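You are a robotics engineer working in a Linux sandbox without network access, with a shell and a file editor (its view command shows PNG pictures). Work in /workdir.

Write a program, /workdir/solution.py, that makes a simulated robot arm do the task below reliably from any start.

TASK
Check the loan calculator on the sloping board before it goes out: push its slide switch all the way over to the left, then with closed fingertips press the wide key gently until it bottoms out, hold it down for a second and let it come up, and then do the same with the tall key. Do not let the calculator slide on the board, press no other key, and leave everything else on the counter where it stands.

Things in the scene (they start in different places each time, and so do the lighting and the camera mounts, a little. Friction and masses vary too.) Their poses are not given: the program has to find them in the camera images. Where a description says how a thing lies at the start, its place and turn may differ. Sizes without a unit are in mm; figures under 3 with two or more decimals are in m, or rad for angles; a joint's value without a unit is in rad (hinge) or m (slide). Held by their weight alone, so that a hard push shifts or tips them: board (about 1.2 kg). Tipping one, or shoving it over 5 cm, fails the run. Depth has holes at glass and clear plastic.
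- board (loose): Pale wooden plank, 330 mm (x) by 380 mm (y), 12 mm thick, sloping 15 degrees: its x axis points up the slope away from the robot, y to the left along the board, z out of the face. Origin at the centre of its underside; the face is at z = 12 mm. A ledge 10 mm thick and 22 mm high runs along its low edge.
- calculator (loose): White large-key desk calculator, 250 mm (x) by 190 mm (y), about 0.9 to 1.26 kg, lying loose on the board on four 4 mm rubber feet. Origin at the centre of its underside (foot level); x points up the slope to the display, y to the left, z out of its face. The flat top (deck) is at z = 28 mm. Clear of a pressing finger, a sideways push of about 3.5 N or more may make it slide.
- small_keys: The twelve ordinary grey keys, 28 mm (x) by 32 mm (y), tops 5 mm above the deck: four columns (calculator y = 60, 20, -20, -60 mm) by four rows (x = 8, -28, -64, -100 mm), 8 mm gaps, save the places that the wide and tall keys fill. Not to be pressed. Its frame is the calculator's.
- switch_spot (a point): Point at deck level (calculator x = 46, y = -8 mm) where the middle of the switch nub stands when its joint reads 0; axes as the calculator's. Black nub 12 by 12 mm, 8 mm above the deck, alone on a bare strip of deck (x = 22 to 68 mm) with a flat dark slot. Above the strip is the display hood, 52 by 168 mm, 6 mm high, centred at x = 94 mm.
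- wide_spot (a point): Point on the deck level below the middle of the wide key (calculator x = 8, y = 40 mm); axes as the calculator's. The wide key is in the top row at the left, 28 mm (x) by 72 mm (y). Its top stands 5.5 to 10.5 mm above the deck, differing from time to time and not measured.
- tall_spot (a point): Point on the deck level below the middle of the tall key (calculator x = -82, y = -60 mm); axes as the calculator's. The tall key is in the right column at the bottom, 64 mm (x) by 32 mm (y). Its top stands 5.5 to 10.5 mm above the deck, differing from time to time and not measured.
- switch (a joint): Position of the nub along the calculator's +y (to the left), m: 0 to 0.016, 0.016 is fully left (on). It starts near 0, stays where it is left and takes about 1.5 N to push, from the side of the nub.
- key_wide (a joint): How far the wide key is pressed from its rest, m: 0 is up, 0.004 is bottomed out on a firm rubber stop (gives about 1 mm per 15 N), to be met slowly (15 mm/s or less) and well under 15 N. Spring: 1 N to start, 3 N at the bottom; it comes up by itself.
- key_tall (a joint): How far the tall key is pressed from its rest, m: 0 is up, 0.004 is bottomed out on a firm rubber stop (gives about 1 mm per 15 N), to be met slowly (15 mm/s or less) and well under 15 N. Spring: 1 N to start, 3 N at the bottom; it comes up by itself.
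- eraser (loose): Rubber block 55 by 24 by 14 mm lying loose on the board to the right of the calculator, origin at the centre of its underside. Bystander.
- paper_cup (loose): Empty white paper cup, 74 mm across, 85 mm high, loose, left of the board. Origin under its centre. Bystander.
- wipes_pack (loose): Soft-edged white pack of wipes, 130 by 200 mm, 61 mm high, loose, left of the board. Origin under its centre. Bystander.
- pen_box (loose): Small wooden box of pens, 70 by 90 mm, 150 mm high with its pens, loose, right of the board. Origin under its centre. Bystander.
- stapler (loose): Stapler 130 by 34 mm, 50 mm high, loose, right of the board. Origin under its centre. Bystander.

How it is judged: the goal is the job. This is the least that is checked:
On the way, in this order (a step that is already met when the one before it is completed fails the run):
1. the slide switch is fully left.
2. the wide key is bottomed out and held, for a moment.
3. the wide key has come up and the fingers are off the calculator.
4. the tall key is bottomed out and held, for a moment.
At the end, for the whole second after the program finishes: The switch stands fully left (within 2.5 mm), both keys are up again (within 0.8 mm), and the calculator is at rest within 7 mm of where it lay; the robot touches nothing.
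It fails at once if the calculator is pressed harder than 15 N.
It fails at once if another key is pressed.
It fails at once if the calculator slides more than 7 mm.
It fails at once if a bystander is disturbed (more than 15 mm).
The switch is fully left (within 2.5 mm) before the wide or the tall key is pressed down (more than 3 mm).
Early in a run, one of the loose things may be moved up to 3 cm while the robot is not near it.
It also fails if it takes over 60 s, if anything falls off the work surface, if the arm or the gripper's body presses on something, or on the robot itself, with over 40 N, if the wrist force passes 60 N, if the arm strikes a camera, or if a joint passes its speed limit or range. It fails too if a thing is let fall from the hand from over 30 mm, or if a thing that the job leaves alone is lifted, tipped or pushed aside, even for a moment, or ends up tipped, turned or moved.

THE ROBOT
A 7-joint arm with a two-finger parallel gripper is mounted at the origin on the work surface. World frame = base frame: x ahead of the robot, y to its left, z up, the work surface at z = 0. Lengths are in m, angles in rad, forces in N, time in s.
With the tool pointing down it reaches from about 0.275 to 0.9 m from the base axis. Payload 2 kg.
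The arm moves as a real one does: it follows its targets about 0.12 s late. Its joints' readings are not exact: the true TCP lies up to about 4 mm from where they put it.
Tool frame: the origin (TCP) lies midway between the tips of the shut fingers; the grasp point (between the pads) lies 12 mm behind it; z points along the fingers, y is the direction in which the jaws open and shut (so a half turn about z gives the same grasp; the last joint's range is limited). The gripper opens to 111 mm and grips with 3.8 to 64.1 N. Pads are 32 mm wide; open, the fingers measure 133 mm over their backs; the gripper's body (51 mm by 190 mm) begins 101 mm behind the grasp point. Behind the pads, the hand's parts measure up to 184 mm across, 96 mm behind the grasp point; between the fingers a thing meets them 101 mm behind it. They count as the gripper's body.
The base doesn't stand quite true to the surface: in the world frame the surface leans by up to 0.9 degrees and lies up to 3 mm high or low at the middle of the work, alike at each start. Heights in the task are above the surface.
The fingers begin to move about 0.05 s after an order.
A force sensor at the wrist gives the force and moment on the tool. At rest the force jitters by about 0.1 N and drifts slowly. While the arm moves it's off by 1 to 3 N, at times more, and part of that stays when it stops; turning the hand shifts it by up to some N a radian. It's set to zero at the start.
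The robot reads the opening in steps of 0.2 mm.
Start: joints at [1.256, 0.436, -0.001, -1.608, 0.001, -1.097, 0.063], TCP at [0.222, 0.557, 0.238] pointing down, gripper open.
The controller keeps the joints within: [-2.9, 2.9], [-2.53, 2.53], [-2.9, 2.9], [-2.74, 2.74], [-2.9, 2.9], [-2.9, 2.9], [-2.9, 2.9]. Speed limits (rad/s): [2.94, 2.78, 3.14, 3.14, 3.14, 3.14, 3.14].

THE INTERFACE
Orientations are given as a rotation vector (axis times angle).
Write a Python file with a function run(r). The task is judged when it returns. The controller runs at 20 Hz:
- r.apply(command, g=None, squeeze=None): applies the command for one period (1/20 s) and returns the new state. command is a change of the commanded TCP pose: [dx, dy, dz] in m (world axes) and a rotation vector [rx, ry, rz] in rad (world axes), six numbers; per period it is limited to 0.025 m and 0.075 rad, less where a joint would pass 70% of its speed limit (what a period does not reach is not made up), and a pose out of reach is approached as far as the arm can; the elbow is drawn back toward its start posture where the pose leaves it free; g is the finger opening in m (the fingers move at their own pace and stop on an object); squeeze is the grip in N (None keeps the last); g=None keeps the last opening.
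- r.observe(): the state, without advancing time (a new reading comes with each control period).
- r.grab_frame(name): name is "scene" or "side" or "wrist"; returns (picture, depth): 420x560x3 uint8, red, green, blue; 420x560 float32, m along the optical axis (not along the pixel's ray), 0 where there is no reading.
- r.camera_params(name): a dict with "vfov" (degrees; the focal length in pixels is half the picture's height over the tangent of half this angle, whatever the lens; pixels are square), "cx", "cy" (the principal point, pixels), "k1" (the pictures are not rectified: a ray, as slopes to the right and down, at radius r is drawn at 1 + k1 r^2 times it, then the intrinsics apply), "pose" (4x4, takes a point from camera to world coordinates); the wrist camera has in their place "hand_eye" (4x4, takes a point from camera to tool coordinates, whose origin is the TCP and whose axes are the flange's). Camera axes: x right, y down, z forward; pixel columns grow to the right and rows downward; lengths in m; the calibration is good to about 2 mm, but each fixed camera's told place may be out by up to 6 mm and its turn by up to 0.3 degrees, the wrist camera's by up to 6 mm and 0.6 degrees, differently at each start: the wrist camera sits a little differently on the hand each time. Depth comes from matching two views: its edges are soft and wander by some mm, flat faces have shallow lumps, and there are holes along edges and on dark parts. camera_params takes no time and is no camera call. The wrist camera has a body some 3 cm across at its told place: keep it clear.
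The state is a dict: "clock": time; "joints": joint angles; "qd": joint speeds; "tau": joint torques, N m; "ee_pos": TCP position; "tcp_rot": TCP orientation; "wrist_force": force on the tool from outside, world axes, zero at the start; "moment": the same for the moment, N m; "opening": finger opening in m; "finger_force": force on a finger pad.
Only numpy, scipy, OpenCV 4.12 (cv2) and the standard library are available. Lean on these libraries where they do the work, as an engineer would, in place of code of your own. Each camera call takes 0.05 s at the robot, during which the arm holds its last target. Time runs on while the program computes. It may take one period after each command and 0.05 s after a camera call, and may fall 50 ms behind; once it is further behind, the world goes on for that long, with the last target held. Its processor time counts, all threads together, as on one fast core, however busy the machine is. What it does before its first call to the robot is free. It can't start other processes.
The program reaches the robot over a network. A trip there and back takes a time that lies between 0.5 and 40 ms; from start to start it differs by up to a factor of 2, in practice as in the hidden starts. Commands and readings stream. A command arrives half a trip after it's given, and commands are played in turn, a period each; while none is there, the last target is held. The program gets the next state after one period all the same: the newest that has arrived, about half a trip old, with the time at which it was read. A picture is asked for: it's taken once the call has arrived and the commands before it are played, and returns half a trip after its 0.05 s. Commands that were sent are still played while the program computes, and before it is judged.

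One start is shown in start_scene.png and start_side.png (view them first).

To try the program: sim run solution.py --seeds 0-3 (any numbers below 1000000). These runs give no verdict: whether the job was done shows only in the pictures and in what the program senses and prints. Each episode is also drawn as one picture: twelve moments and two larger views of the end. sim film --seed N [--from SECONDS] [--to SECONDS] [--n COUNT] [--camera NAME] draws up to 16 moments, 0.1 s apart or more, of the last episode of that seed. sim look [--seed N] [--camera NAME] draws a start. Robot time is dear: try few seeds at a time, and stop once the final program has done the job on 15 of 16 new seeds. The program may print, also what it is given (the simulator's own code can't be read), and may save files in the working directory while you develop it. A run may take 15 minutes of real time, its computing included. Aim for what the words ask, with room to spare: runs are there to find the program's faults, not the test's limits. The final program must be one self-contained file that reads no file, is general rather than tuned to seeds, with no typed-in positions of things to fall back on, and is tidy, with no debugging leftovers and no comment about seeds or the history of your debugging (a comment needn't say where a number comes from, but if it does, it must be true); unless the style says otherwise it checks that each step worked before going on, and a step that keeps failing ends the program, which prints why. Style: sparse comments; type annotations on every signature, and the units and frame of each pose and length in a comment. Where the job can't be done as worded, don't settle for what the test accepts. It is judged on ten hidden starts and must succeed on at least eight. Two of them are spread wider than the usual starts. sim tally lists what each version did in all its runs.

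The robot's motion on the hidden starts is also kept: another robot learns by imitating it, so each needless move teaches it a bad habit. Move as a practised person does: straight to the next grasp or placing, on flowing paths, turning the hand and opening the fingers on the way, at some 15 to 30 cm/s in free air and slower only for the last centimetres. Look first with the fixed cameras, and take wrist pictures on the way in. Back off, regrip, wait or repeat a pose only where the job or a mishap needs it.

View /workdir/start_scene.png

View /workdir/start_side.png

```bash
cd /workdir; ls -la; sim --help; sim run --help; sim look --help; sim film --help; nproc; python3 -c "import matplotlib; print(matplotlib.__version__)"
```

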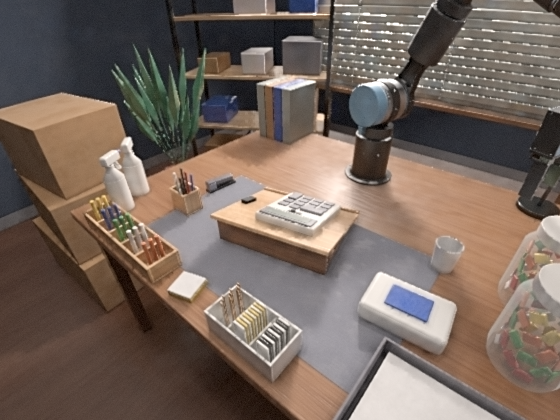

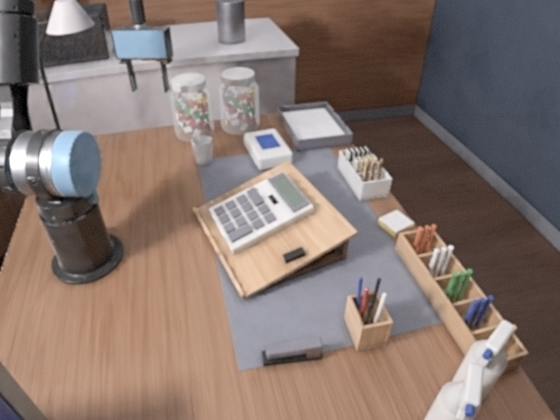

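```text
total 676
drwxr-xr-x  3 agent agent   4096 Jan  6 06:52 .
drwxr-xr-x 23 root  root    4096 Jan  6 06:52 ..
drwxr-xr-x  2 agent agent   4096 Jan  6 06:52 pics
-rw-r--r--  1 agent agent 368322 Jan  1  1970 start_scene.png
-rw-r--r--  1 agent agent 310691 Jan  1  1970 start_side.png
usage: sim [-h] {run,look,film,tally} ...

positional arguments:
  {run,look,film,tally}

options:
  -h, --help            show this help message and exit
usage: sim run [-h] [--seeds SEEDS] [--film] program

positional arguments:
  program

options:
  -h, --help     show this help message and exit
  --seeds SEEDS
  --film
usage: sim look [-h] [--seed SEED] [--camera CAMERA]

options:
  -h, --help       show this help message and exit
  --seed SEED
  --camera CAMERA
usage: sim film [-h] [--seed SEED] [--from START] [--to STOP] [--n N]
                [--camera CAMERA]

options:
  -h, --help       show this help message and exit
  --seed SEED
  --from START
  --to STOP
  --n N
  --camera CAMERA
4
Traceback (most recent call last):
  File "<string>", line 1, in <module>
    import matplotlib; print(matplotlib.__version__)
    ^^^^^^^^^^^^^^^^^
ModuleNotFoundError: No module named 'matplotlib'
```

```bash
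cd /workdir; mkdir -p dev; cat > dev/grab.py <<'E'
import numpy as np, pickle, time, os
def run(r):
    d={'s':r.observe()}
    for n in ('scene','side','wrist'):
        d[n]=(r.grab_frame(n),r.camera_params(n))
    k=len([f for f in os.listdir('/workdir/dev') if f.startswith('g_')])
    pickle.dump(d,open(f'/workdir/dev/g_{int(time.time()*1000)}.pkl','wb'))
    np.set_printoptions(precision=4,suppress=True)
    print(d['s'])
    for n in ('scene','side','wrist'): print(n,d[n][1])
E
sim run dev/grab.py --seeds 0-5; ls dev pics; sim look --seed 0 --camera wrist
```

```text
seed 0: ran (1.47 s)
  peaks (forces smoothed over 0.04 s; joint_speed as a share of its limit): {'wrist_N': 0.02, 'joint_speed': 0.0}
  printed:
    {'clock': 0.0, 'joints': array([ 1.2564,  0.437 , -0.0011, -1.609 ,  0.0007, -1.0972,  0.063 ]), 'qd': array([-0.0036, -0.0017, -0.0031, -0.0003,  0.0015,  0.0058,  0.0004]), 'tau': array([ -0.4244, -39.1727,  -2.2394,  13.9261,  -0.7384,   0.0016,
             0.0083]), 'ee_pos': array([0.2216, 0.557 , 0.2378]), 'tcp_rot': array([ 2.5993,  1.7631, -0.0021]), 'wrist_force': array([0., 0., 0.]), 'moment': array([-0.0026, -0.0017, -0.0039]), 'finger_force': 0.0, 'opening': 0.11111}
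    scene {'vfov': 68.79579919367589, 'cx': 282.28818163084384, 'cy': 212.6970242781731, 'k1': -0.050342857646545544, 'pose': array([[-0.6257,  0.4721, -0.6209,  1.1443],
           [ 0.7798,  0.3979, -0.4833,  0.4607],
           [ 0.0189, -0.7866, -0.6172,  0.6703],
           [ 0.    ,  0.    ,  0.    ,  1.    ]])}
    side {'vfov': 53.34520581410473, 'cx': 275.2072263771176, 'cy': 207.3707442793887, 'k1': -0.1258350157576214, 'pose': array([[ 0.9666, -0.1585,  0.2013,  0.3359],
           [-0.2562, -0.585 ,  0.7695, -0.8931],
           [-0.0042, -0.7954, -0.6061,  0.7764],
           [ 0.    ,  0.    ,  0.    ,  1.    ]])}
    wrist {'vfov': 59.40486872846564, 'cx': 285.30820851644785, 'cy': 206.3572250043039, 'k1': -0.029644638270024375, 'hand_eye': array([[ 0.0008, -0.9719, -0.2352,  0.0739],
           [ 1.    ,  0.0008,  0.0002,  0.0203],
           [ 0.    , -0.2352,  0.9719, -0.1972],
           [ 0.    ,  0.    ,  0.    ,  1.    ]])}
seed 1: ran (1.47 s)
  peaks (forces smoothed over 0.04 s; joint_speed as a share of its limit): {'wrist_N': 0.02, 'joint_speed': 0.0}
  printed:
    {'clock': 0.0, 'joints': array([ 1.2564,  0.437 , -0.0011, -1.609 ,  0.0007, -1.0971,  0.063 ]), 'qd': array([-0.003 , -0.0003,  0.0038,  0.0028,  0.0019,  0.0031,  0.0014]), 'tau': array([ -0.4232, -39.1637,  -2.2351,  13.9368,  -0.7304,   0.005 ,
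             0.0082]), 'ee_pos': array([0.2216, 0.5571, 0.2377]), 'tcp_rot': array([ 2.5992,  1.7631, -0.0021]), 'wrist_force': array([0., 0., 0.]), 'moment': array([ 0.0039, -0.0089,  0.0026]), 'finger_force': 0.0, 'opening': 0.11111}
    scene {'vfov': 68.79579919367589, 'cx': 282.28818163084384, 'cy': 212.6970242781731, 'k1': -0.050342857646545544, 'pose': array([[-0.5983,  0.4764, -0.6443,  1.1467],
           [ 0.8011,  0.373 , -0.468 ,  0.4395],
           [ 0.0174, -0.7961, -0.6049,  0.6317],
           [ 0.    ,  0.    ,  0.    ,  1.    ]])}
    side {'vfov': 53.34520581410473, 'cx': 275.2072263771176, 'cy': 207.3707442793887, 'k1': -0.1258350157576214, 'pose': array([[ 0.9604, -0.1957,  0.1984,  0.3356],
           [-0.2767, -0.5853,  0.7621, -0.8788],
           [-0.033 , -0.7868, -0.6163,  0.7909],
           [ 0.    ,  0.    ,  0.    ,  1.    ]])}
    wrist {'vfov': 59.40486872846564, 'cx': 285.30820851644785, 'cy': 206.3572250043039, 'k1': -0.029644638270024375, 'hand_eye': array([[ 0.0008, -0.9719, -0.2352,  0.0739],
           [ 1.    ,  0.0008,  0.0002,  0.0203],
           [ 0.    , -0.2352,  0.9719, -0.1972],
           [ 0.    ,  0.    ,  0.    ,  1.    ]])}
seed 2: ran (1.47 s)
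  peaks (forces smoothed over 0.04 s; joint_speed as a share of its limit): {'wrist_N': 0.02, 'joint_speed': 0.0}
  printed:
    {'clock': 0.0, 'joints': array([ 1.2564,  0.437 , -0.0011, -1.609 ,  0.0007, -1.0971,  0.063 ]), 'qd': array([ 0.0023,  0.0011,  0.0021, -0.0029,  0.0015,  0.0012,  0.0003]), 'tau': array([ -0.4246, -39.172 ,  -2.2485,  13.926 ,  -0.7359,   0.0022,
            -0.0014]), 'ee_pos': array([0.2216, 0.5571, 0.2378]), 'tcp_rot': array([ 2.5992,  1.7632, -0.002 ]), 'wrist_force': array([0., 0., 0.]), 'moment': array([ 0.001 ,  0.0051, -0.0028]), 'finger_force': 0.0, 'opening': 0.11111}
    scene {'vfov': 68.79579919367589, 'cx': 282.28818163084384, 'cy': 212.6970242781731, 'k1': -0.050342857646545544, 'pose': array([[-0.6228,  0.4774, -0.6199,  1.1635],
           [ 0.7823,  0.3709, -0.5004,  0.4669],
           [-0.0089, -0.7966, -0.6045,  0.6559],
           [ 0.    ,  0.    ,  0.    ,  1.    ]])}
    side {'vfov': 53.34520581410473, 'cx': 275.2072263771176, 'cy': 207.3707442793887, 'k1': -0.1258350157576214, 'pose': array([[ 0.9616, -0.1736,  0.2124,  0.3321],
           [-0.2743, -0.6089,  0.7443, -0.875 ],
           [ 0.0002, -0.774 , -0.6332,  0.8127],
           [ 0.    ,  0.    ,  0.    ,  1.    ]])}
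    wrist {'vfov': 59.40486872846564, 'cx': 285.30820851644785, 'cy': 206.3572250043039, 'k1': -0.029644638270024375, 'hand_eye': array([[ 0.0008, -0.9719, -0.2352,  0.0739],
           [ 1.    ,  0.0008,  0.0002,  0.0203],
           [ 0.    , -0.2352,  0.9719, -0.1972],
           [ 0.    ,  0.    ,  0.    ,  1.    ]])}
seed 3: ran (1.47 s)
  peaks (forces smoothed over 0.04 s; joint_speed as a share of its limit): {'wrist_N': 0.02, 'joint_speed': 0.0}
  printed:
    {'clock': 0.0, 'joints': array([ 1.2564,  0.437 , -0.0011, -1.609 ,  0.0008, -1.0971,  0.063 ]), 'qd': array([ 0.0004,  0.0018, -0.0008, -0.0021, -0.0003, -0.0019, -0.0002]), 'tau': array([ -0.4154, -39.1681,  -2.2438,  13.9178,  -0.7362,   0.0074,
             0.0101]), 'ee_pos': array([0.2216, 0.5571, 0.2378]), 'tcp_rot': array([ 2.5993,  1.7631, -0.0021]), 'wrist_force': array([0., 0., 0.]), 'moment': array([-0.0026, -0.0036, -0.0055]), 'finger_force': 0.0, 'opening': 0.11111}
    scene {'vfov': 68.79579919367589, 'cx': 282.28818163084384, 'cy': 212.6970242781731, 'k1': -0.050342857646545544, 'pose': array([[-0.617 ,  0.4783, -0.6249,  1.1627],
           [ 0.787 ,  0.3787, -0.4871,  0.4515],
           [ 0.0037, -0.7923, -0.6101,  0.6571],
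           [ 0.    ,  0.    ,  0.    ,  1.    ]])}
    side {'vfov': 53.34520581410473, 'cx': 275.2072263771176, 'cy': 207.3707442793887, 'k1': -0.1258350157576214, 'pose': array([[ 0.9629, -0.166 ,  0.2127,  0.3155],
           [-0.2698, -0.589 ,  0.7618, -0.8692],
           [-0.0012, -0.7909, -0.6119,  0.7774],
           [ 0.    ,  0.    ,  0.    ,  1.    ]])}
    wrist {'vfov': 59.40486872846564, 'cx': 285.30820851644785, 'cy': 206.3572250043039, 'k1': -0.029644638270024375, 'hand_eye': array([[ 0.0008, -0.9719, -0.2352,  0.0739],
           [ 1.    ,  0.0008,  0.0002,  0.0203],
           [ 0.    , -0.2352,  0.9719, -0.1972],
           [ 0.    ,  0.    ,  0.    ,  1.    ]])}
seed 4: ran (1.49 s)
  peaks (forces smoothed over 0.04 s; joint_speed as a share of its limit): {'wrist_N': 0.02, 'joint_speed': 0.0}
  printed:
    {'clock': 0.0, 'joints': array([ 1.2564,  0.437 , -0.0011, -1.609 ,  0.0007, -1.0971,  0.063 ]), 'qd': array([-0.001 , -0.0018, -0.0017,  0.0005,  0.0011, -0.0004, -0.0002]), 'tau': array([ -0.4213, -39.1793,  -2.2471,  13.9276,  -0.7402,   0.014 ,
            -0.0036]), 'ee_pos': array([0.2216, 0.5571, 0.2378]), 'tcp_rot': array([ 2.5992,  1.7632, -0.002 ]), 'wrist_force': array([0., 0., 0.]), 'moment': array([ 0.0102, -0.0073,  0.011 ]), 'finger_force': 0.0, 'opening': 0.11111}
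    scene {'vfov': 68.79579919367589, 'cx': 282.28818163084384, 'cy': 212.6970242781731, 'k1': -0.050342857646545544, 'pose': array([[-0.6016,  0.4711, -0.645 ,  1.1603],
           [ 0.7988,  0.359 , -0.4828,  0.4765],
           [ 0.0041, -0.8057, -0.5923,  0.6569],
           [ 0.    ,  0.    ,  0.    ,  1.    ]])}
    side {'vfov': 53.34520581410473, 'cx': 275.2072263771176, 'cy': 207.3707442793887, 'k1': -0.1258350157576214, 'pose': array([[ 0.9768, -0.1402,  0.162 ,  0.3514],
           [-0.214 , -0.6016,  0.7696, -0.9061],
           [-0.0104, -0.7864, -0.6176,  0.8051],
           [ 0.    ,  0.    ,  0.    ,  1.    ]])}
    wrist {'vfov': 59.40486872846564, 'cx': 285.30820851644785, 'cy': 206.3572250043039, 'k1': -0.029644638270024375, 'hand_eye': array([[ 0.0008, -0.9719, -0.2352,  0.0739],
           [ 1.    ,  0.0008,  0.0002,  0.0203],
           [ 0.    , -0.2352,  0.9719, -0.1972],
           [ 0.    ,  0.    ,  0.    ,  1.    ]])}
seed 5: ran (1.47 s)
  peaks (forces smoothed over 0.04 s; joint_speed as a share of its limit): {'wrist_N': 0.02, 'joint_speed': 0.0}
  printed:
    {'clock': 0.0, 'joints': array([ 1.2564,  0.437 , -0.0011, -1.609 ,  0.0007, -1.0971,  0.063 ]), 'qd': array([-0.0017, -0.0034,  0.001 , -0.0004,  0.0013, -0.0043, -0.0023]), 'tau': array([ -0.4176, -39.1814,  -2.2389,  13.9136,  -0.7419,  -0.0001,
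             0.012 ]), 'ee_pos': array([0.2216, 0.557 , 0.2378]), 'tcp_rot': array([ 2.5992,  1.7632, -0.0021]), 'wrist_force': array([0., 0., 0.]), 'moment': array([-0.0009,  0.0023,  0.0037]), 'finger_force': 0.0, 'opening': 0.11111}
    scene {'vfov': 68.79579919367589, 'cx': 282.28818163084384, 'cy': 212.6970242781731, 'k1': -0.050342857646545544, 'pose': array([[-0.6403,  0.4506, -0.6221,  1.1505],
           [ 0.7676,  0.4064, -0.4956,  0.4485],
           [ 0.0295, -0.7949, -0.6061,  0.656 ],
           [ 0.    ,  0.    ,  0.    ,  1.    ]])}
    side {'vfov': 53.34520581410473, 'cx': 275.2072263771176, 'cy': 207.3707442793887, 'k1': -0.1258350157576214, 'pose': array([[ 0.9584, -0.1958,  0.2079,  0.3187],
           [-0.2838, -0.5729,  0.7689, -0.8822],
           [-0.0315, -0.7959, -0.6046,  0.7965],
           [ 0.    ,  0.    ,  0.    ,  1.    ]])}
    wrist {'vfov': 59.40486872846564, 'cx': 285.30820851644785, 'cy': 206.3572250043039, 'k1': -0.029644638270024375, 'hand_eye': array([[ 0.0008, -0.9719, -0.2352,  0.0739],
           [ 1.    ,  0.0008,  0.0002,  0.0203],
           [ 0.    , -0.2352,  0.9719, -0.1972],
           [ 0.    ,  0.    ,  0.    ,  1.    ]])}
6 run
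dev:
g_1799218375120.pkl
g_1799218375192.pkl
g_1799218375195.pkl
g_1799218378784.pkl
g_1799218378881.pkl
grab.py

pics:
picture: /workdir/pics/look_1.png
```

```bash
cd /workdir; ls dev; cat > dev/show.py <<'E'
import pickle,glob,cv2,numpy as np
fs=sorted(glob.glob('dev/g_*.pkl'))
rows=[]
for f in fs:
    d=pickle.load(open(f,'rb'))
    im,dp=d['side'][0]
    c=lambda a:cv2.resize(a[130:320,170:390],None,fx=2,fy=2,interpolation=cv2.INTER_CUBIC)
    dd=cv2.applyColorMap(((dp*1500)%256).astype(np.uint8),cv2.COLORMAP_TURBO); dd[dp==0]=0
    im2=d['scene'][0][0]
    rows.append(np.vstack([c(im[...,::-1]),c(dd),c(im2[...,::-1])]))
cv2.imwrite('dev/v.png',np.hstack(rows))
E
python3 dev/show.py
```

View /workdir/dev/v.png

View /workdir/pics/look_1.png

```text
g_1799218375120.pkl
g_1799218375192.pkl
g_1799218375195.pkl
g_1799218378784.pkl
g_1799218378881.pkl
grab.py
```

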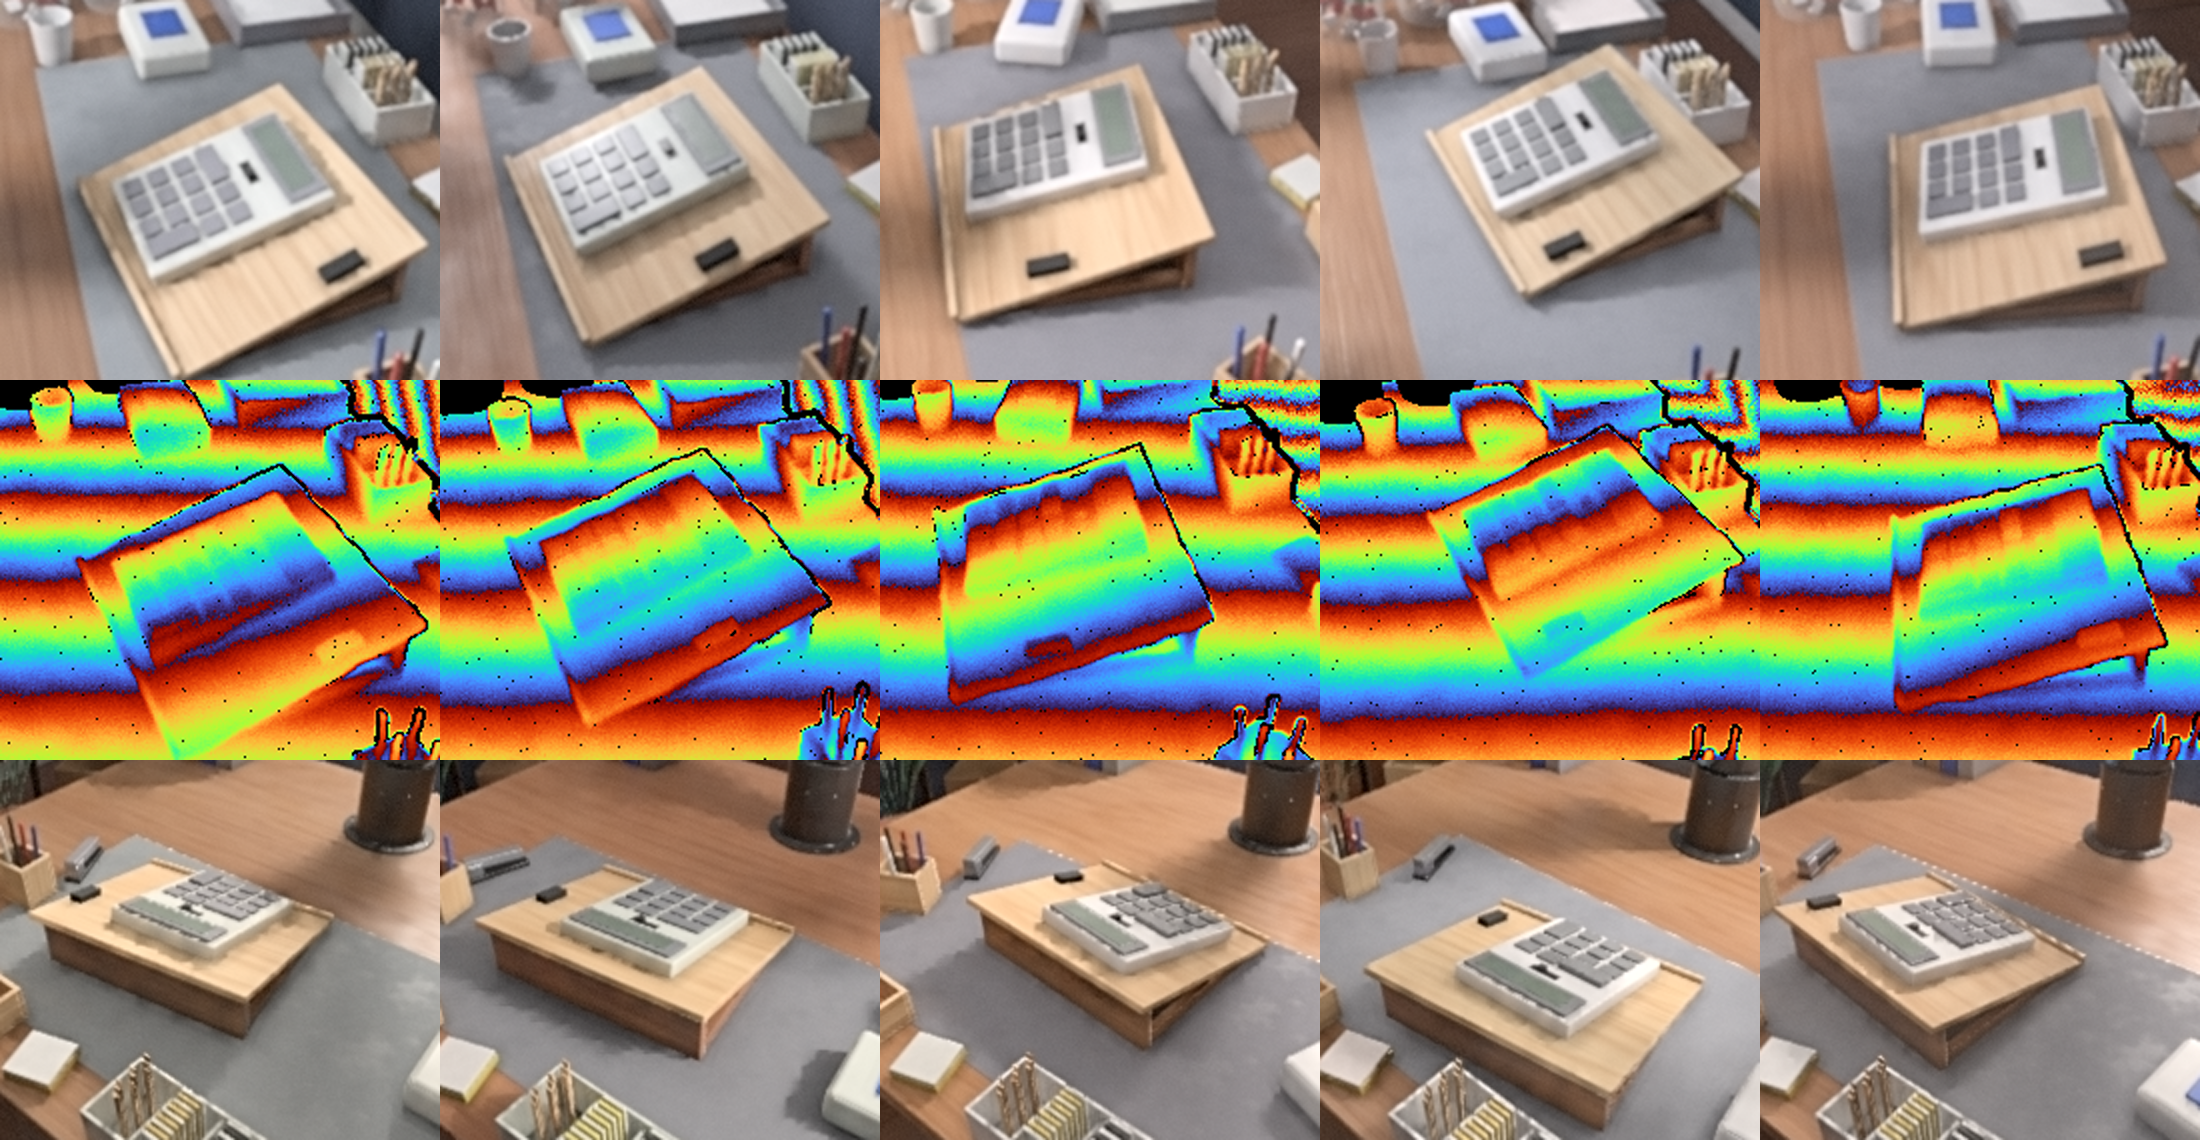

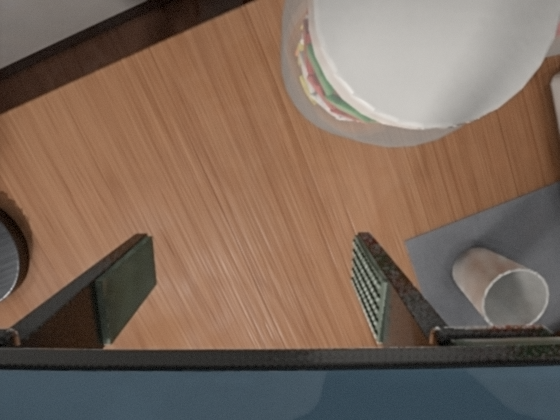

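```bash
cd /workdir; cat > dev/lib.py <<'E'
import cv2, numpy as np
from scipy.spatial.transform import Rotation as Rot
def rays(cam):
    f=210/np.tan(np.radians(cam['vfov'])/2)
    u,v=np.meshgrid(np.arange(560.),np.arange(420.))
    d=np.dstack([(u-cam['cx'])/f,(v-cam['cy'])/f]); p=d.copy()
    for _ in range(6): p=d/(1+cam['k1']*(p**2).sum(2,keepdims=True))
    return np.dstack([p,np.ones((420,560))]).astype(np.float32)
def tf(T,p): return p@T[:3,:3].T+T[:3,3]
def plane(p):
    c=p.mean(0); n=np.linalg.eigh(np.cov((p-c).T))[1][:,0]
    return c,n*np.sign(n[2])
def coarse(depth,cam,dbg=None):
    P=tf(cam['pose'],rays(cam)*depth[...,None]).astype(np.float32)
    ok=(depth>0)
    w=cv2.blur(ok.astype(np.float32),(5,5))
    S=cv2.blur(P*ok[...,None],(5,5))/np.maximum(w,1e-3)[...,None]
    N=np.cross(np.roll(S,-2,0)-np.roll(S,2,0),np.roll(S,-2,1)-np.roll(S,2,1)); N/=np.linalg.norm(N,axis=2,keepdims=True)+1e-12
    reach=np.hypot(P[...,0],P[...,1])
    ok&=(reach>.2)&(reach<1.)&(P[...,2]>.015)&(P[...,2]<.2)
    tilt=np.degrees(np.arccos(N[...,2].clip(-1,1)))
    m=ok&(abs(tilt-15)<7)
    p=P[m]; n=np.median(N[m],0); n/=np.linalg.norm(n)
    rng=np.random.default_rng(0); sub=p[rng.choice(len(p),1500)]
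    t=sub[rng.integers(0,1500,(400,3))]; ns=np.cross(t[:,1]-t[:,0],t[:,2]-t[:,0]); ns/=np.linalg.norm(ns,axis=1,keepdims=True)+1e-12; ns*=np.sign(ns[:,2:])
    h=sub@ns.T-(t[:,0]*ns).sum(1)
    sc=((abs(h)<.003).sum(0)+.5*(abs(h-.031)<.006).sum(0))*(abs(np.degrees(np.arccos(ns[:,2].clip(-1,1)))-15)<3)
    k=sc.argmax(); c,n=t[k,0],ns[k]
    for _ in range(3): c,n=plane(p[abs((p-c)@n)<.003])
    H=(P-c)@n
    top=(ok&(H>.02)&(H<.045)&(np.linalg.norm(P-c,axis=2)<.3)).astype(np.uint8)
    top=cv2.morphologyEx(cv2.morphologyEx(top,cv2.MORPH_CLOSE,np.ones((2,2))),cv2.MORPH_OPEN,np.ones((5,5)))
    _,lab,st,_=cv2.connectedComponentsWithStats(top)
    q=P[(lab==1+st[1:,4].argmax())&ok&(H>.02)]
    x=np.array([0,0,1.])-n*n[2]; x/=np.linalg.norm(x); y=np.cross(n,x)
    (a,b),(w,h),ang=cv2.minAreaRect(np.c_[(q-c)@x,(q-c)@y].astype(np.float32))
    if w<h: w,h,ang=h,w,ang+90
    ang=np.radians((ang+90)%180-90)
    T=np.eye(4); T[:3,:3]=np.c_[x,y,n]@Rot.from_rotvec([0,0,ang]).as_matrix(); T[:3,3]=c+a*x+b*y+.028*n
    return T,(w,h,np.degrees(ang),np.degrees(np.arccos(n[2])))
E
cat > dev/t1.py <<'E'
import pickle,glob,time
from lib import *
np.set_printoptions(precision=4,suppress=True)
for f in sorted(glob.glob('dev/g_*.pkl')):
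    d=pickle.load(open(f,'rb'))
    for n in('side','scene'):
        t=time.process_time();T,i=coarse(d[n][0][1],d[n][1]); print(n,T[:3,3],np.degrees(np.arctan2(T[1,0],T[0,0])).round(1),np.array(i),round(time.process_time()-t,3))
E
python3 dev/t1.py
```

```text
side [ 0.5505 -0.0723  0.081 ] 4.4 [ 0.248   0.1885 -3.7588 14.186 ] 0.229
scene [ 0.5476 -0.0593  0.086 ] 4.7 [ 0.2509  0.1796 -3.8412 14.5073] 0.267
side [ 0.5436 -0.0208  0.0856] 4.7 [ 0.2462  0.1857 -2.7758 14.1304] 0.28
scene [ 0.54   -0.0024  0.0823] 4.4 [ 0.2548  0.1783 -3.3657 14.454 ] 0.256
side [0.5288 0.0155 0.0876] -10.2 [ 0.2466  0.1853 -7.6999 14.5402] 0.253
scene [0.5199 0.0272 0.0837] -10.4 [ 0.255   0.1787 -6.9312 14.5543] 0.268
side [0.6123 0.0526 0.0878] 1.7 [ 0.25    0.1881 -6.9618 14.649 ] 0.271
scene [0.6096 0.0596 0.0851] 2.6 [ 0.2581  0.1862 -5.5932 14.1685] 0.287
side [ 0.584  -0.0515  0.088 ] -11.6 [ 0.2446  0.1863 -6.0772 14.3805] 0.301
scene [ 0.5818 -0.0352  0.0914] -10.5 [ 0.2612  0.1811 -4.027  14.0883] 0.3
```

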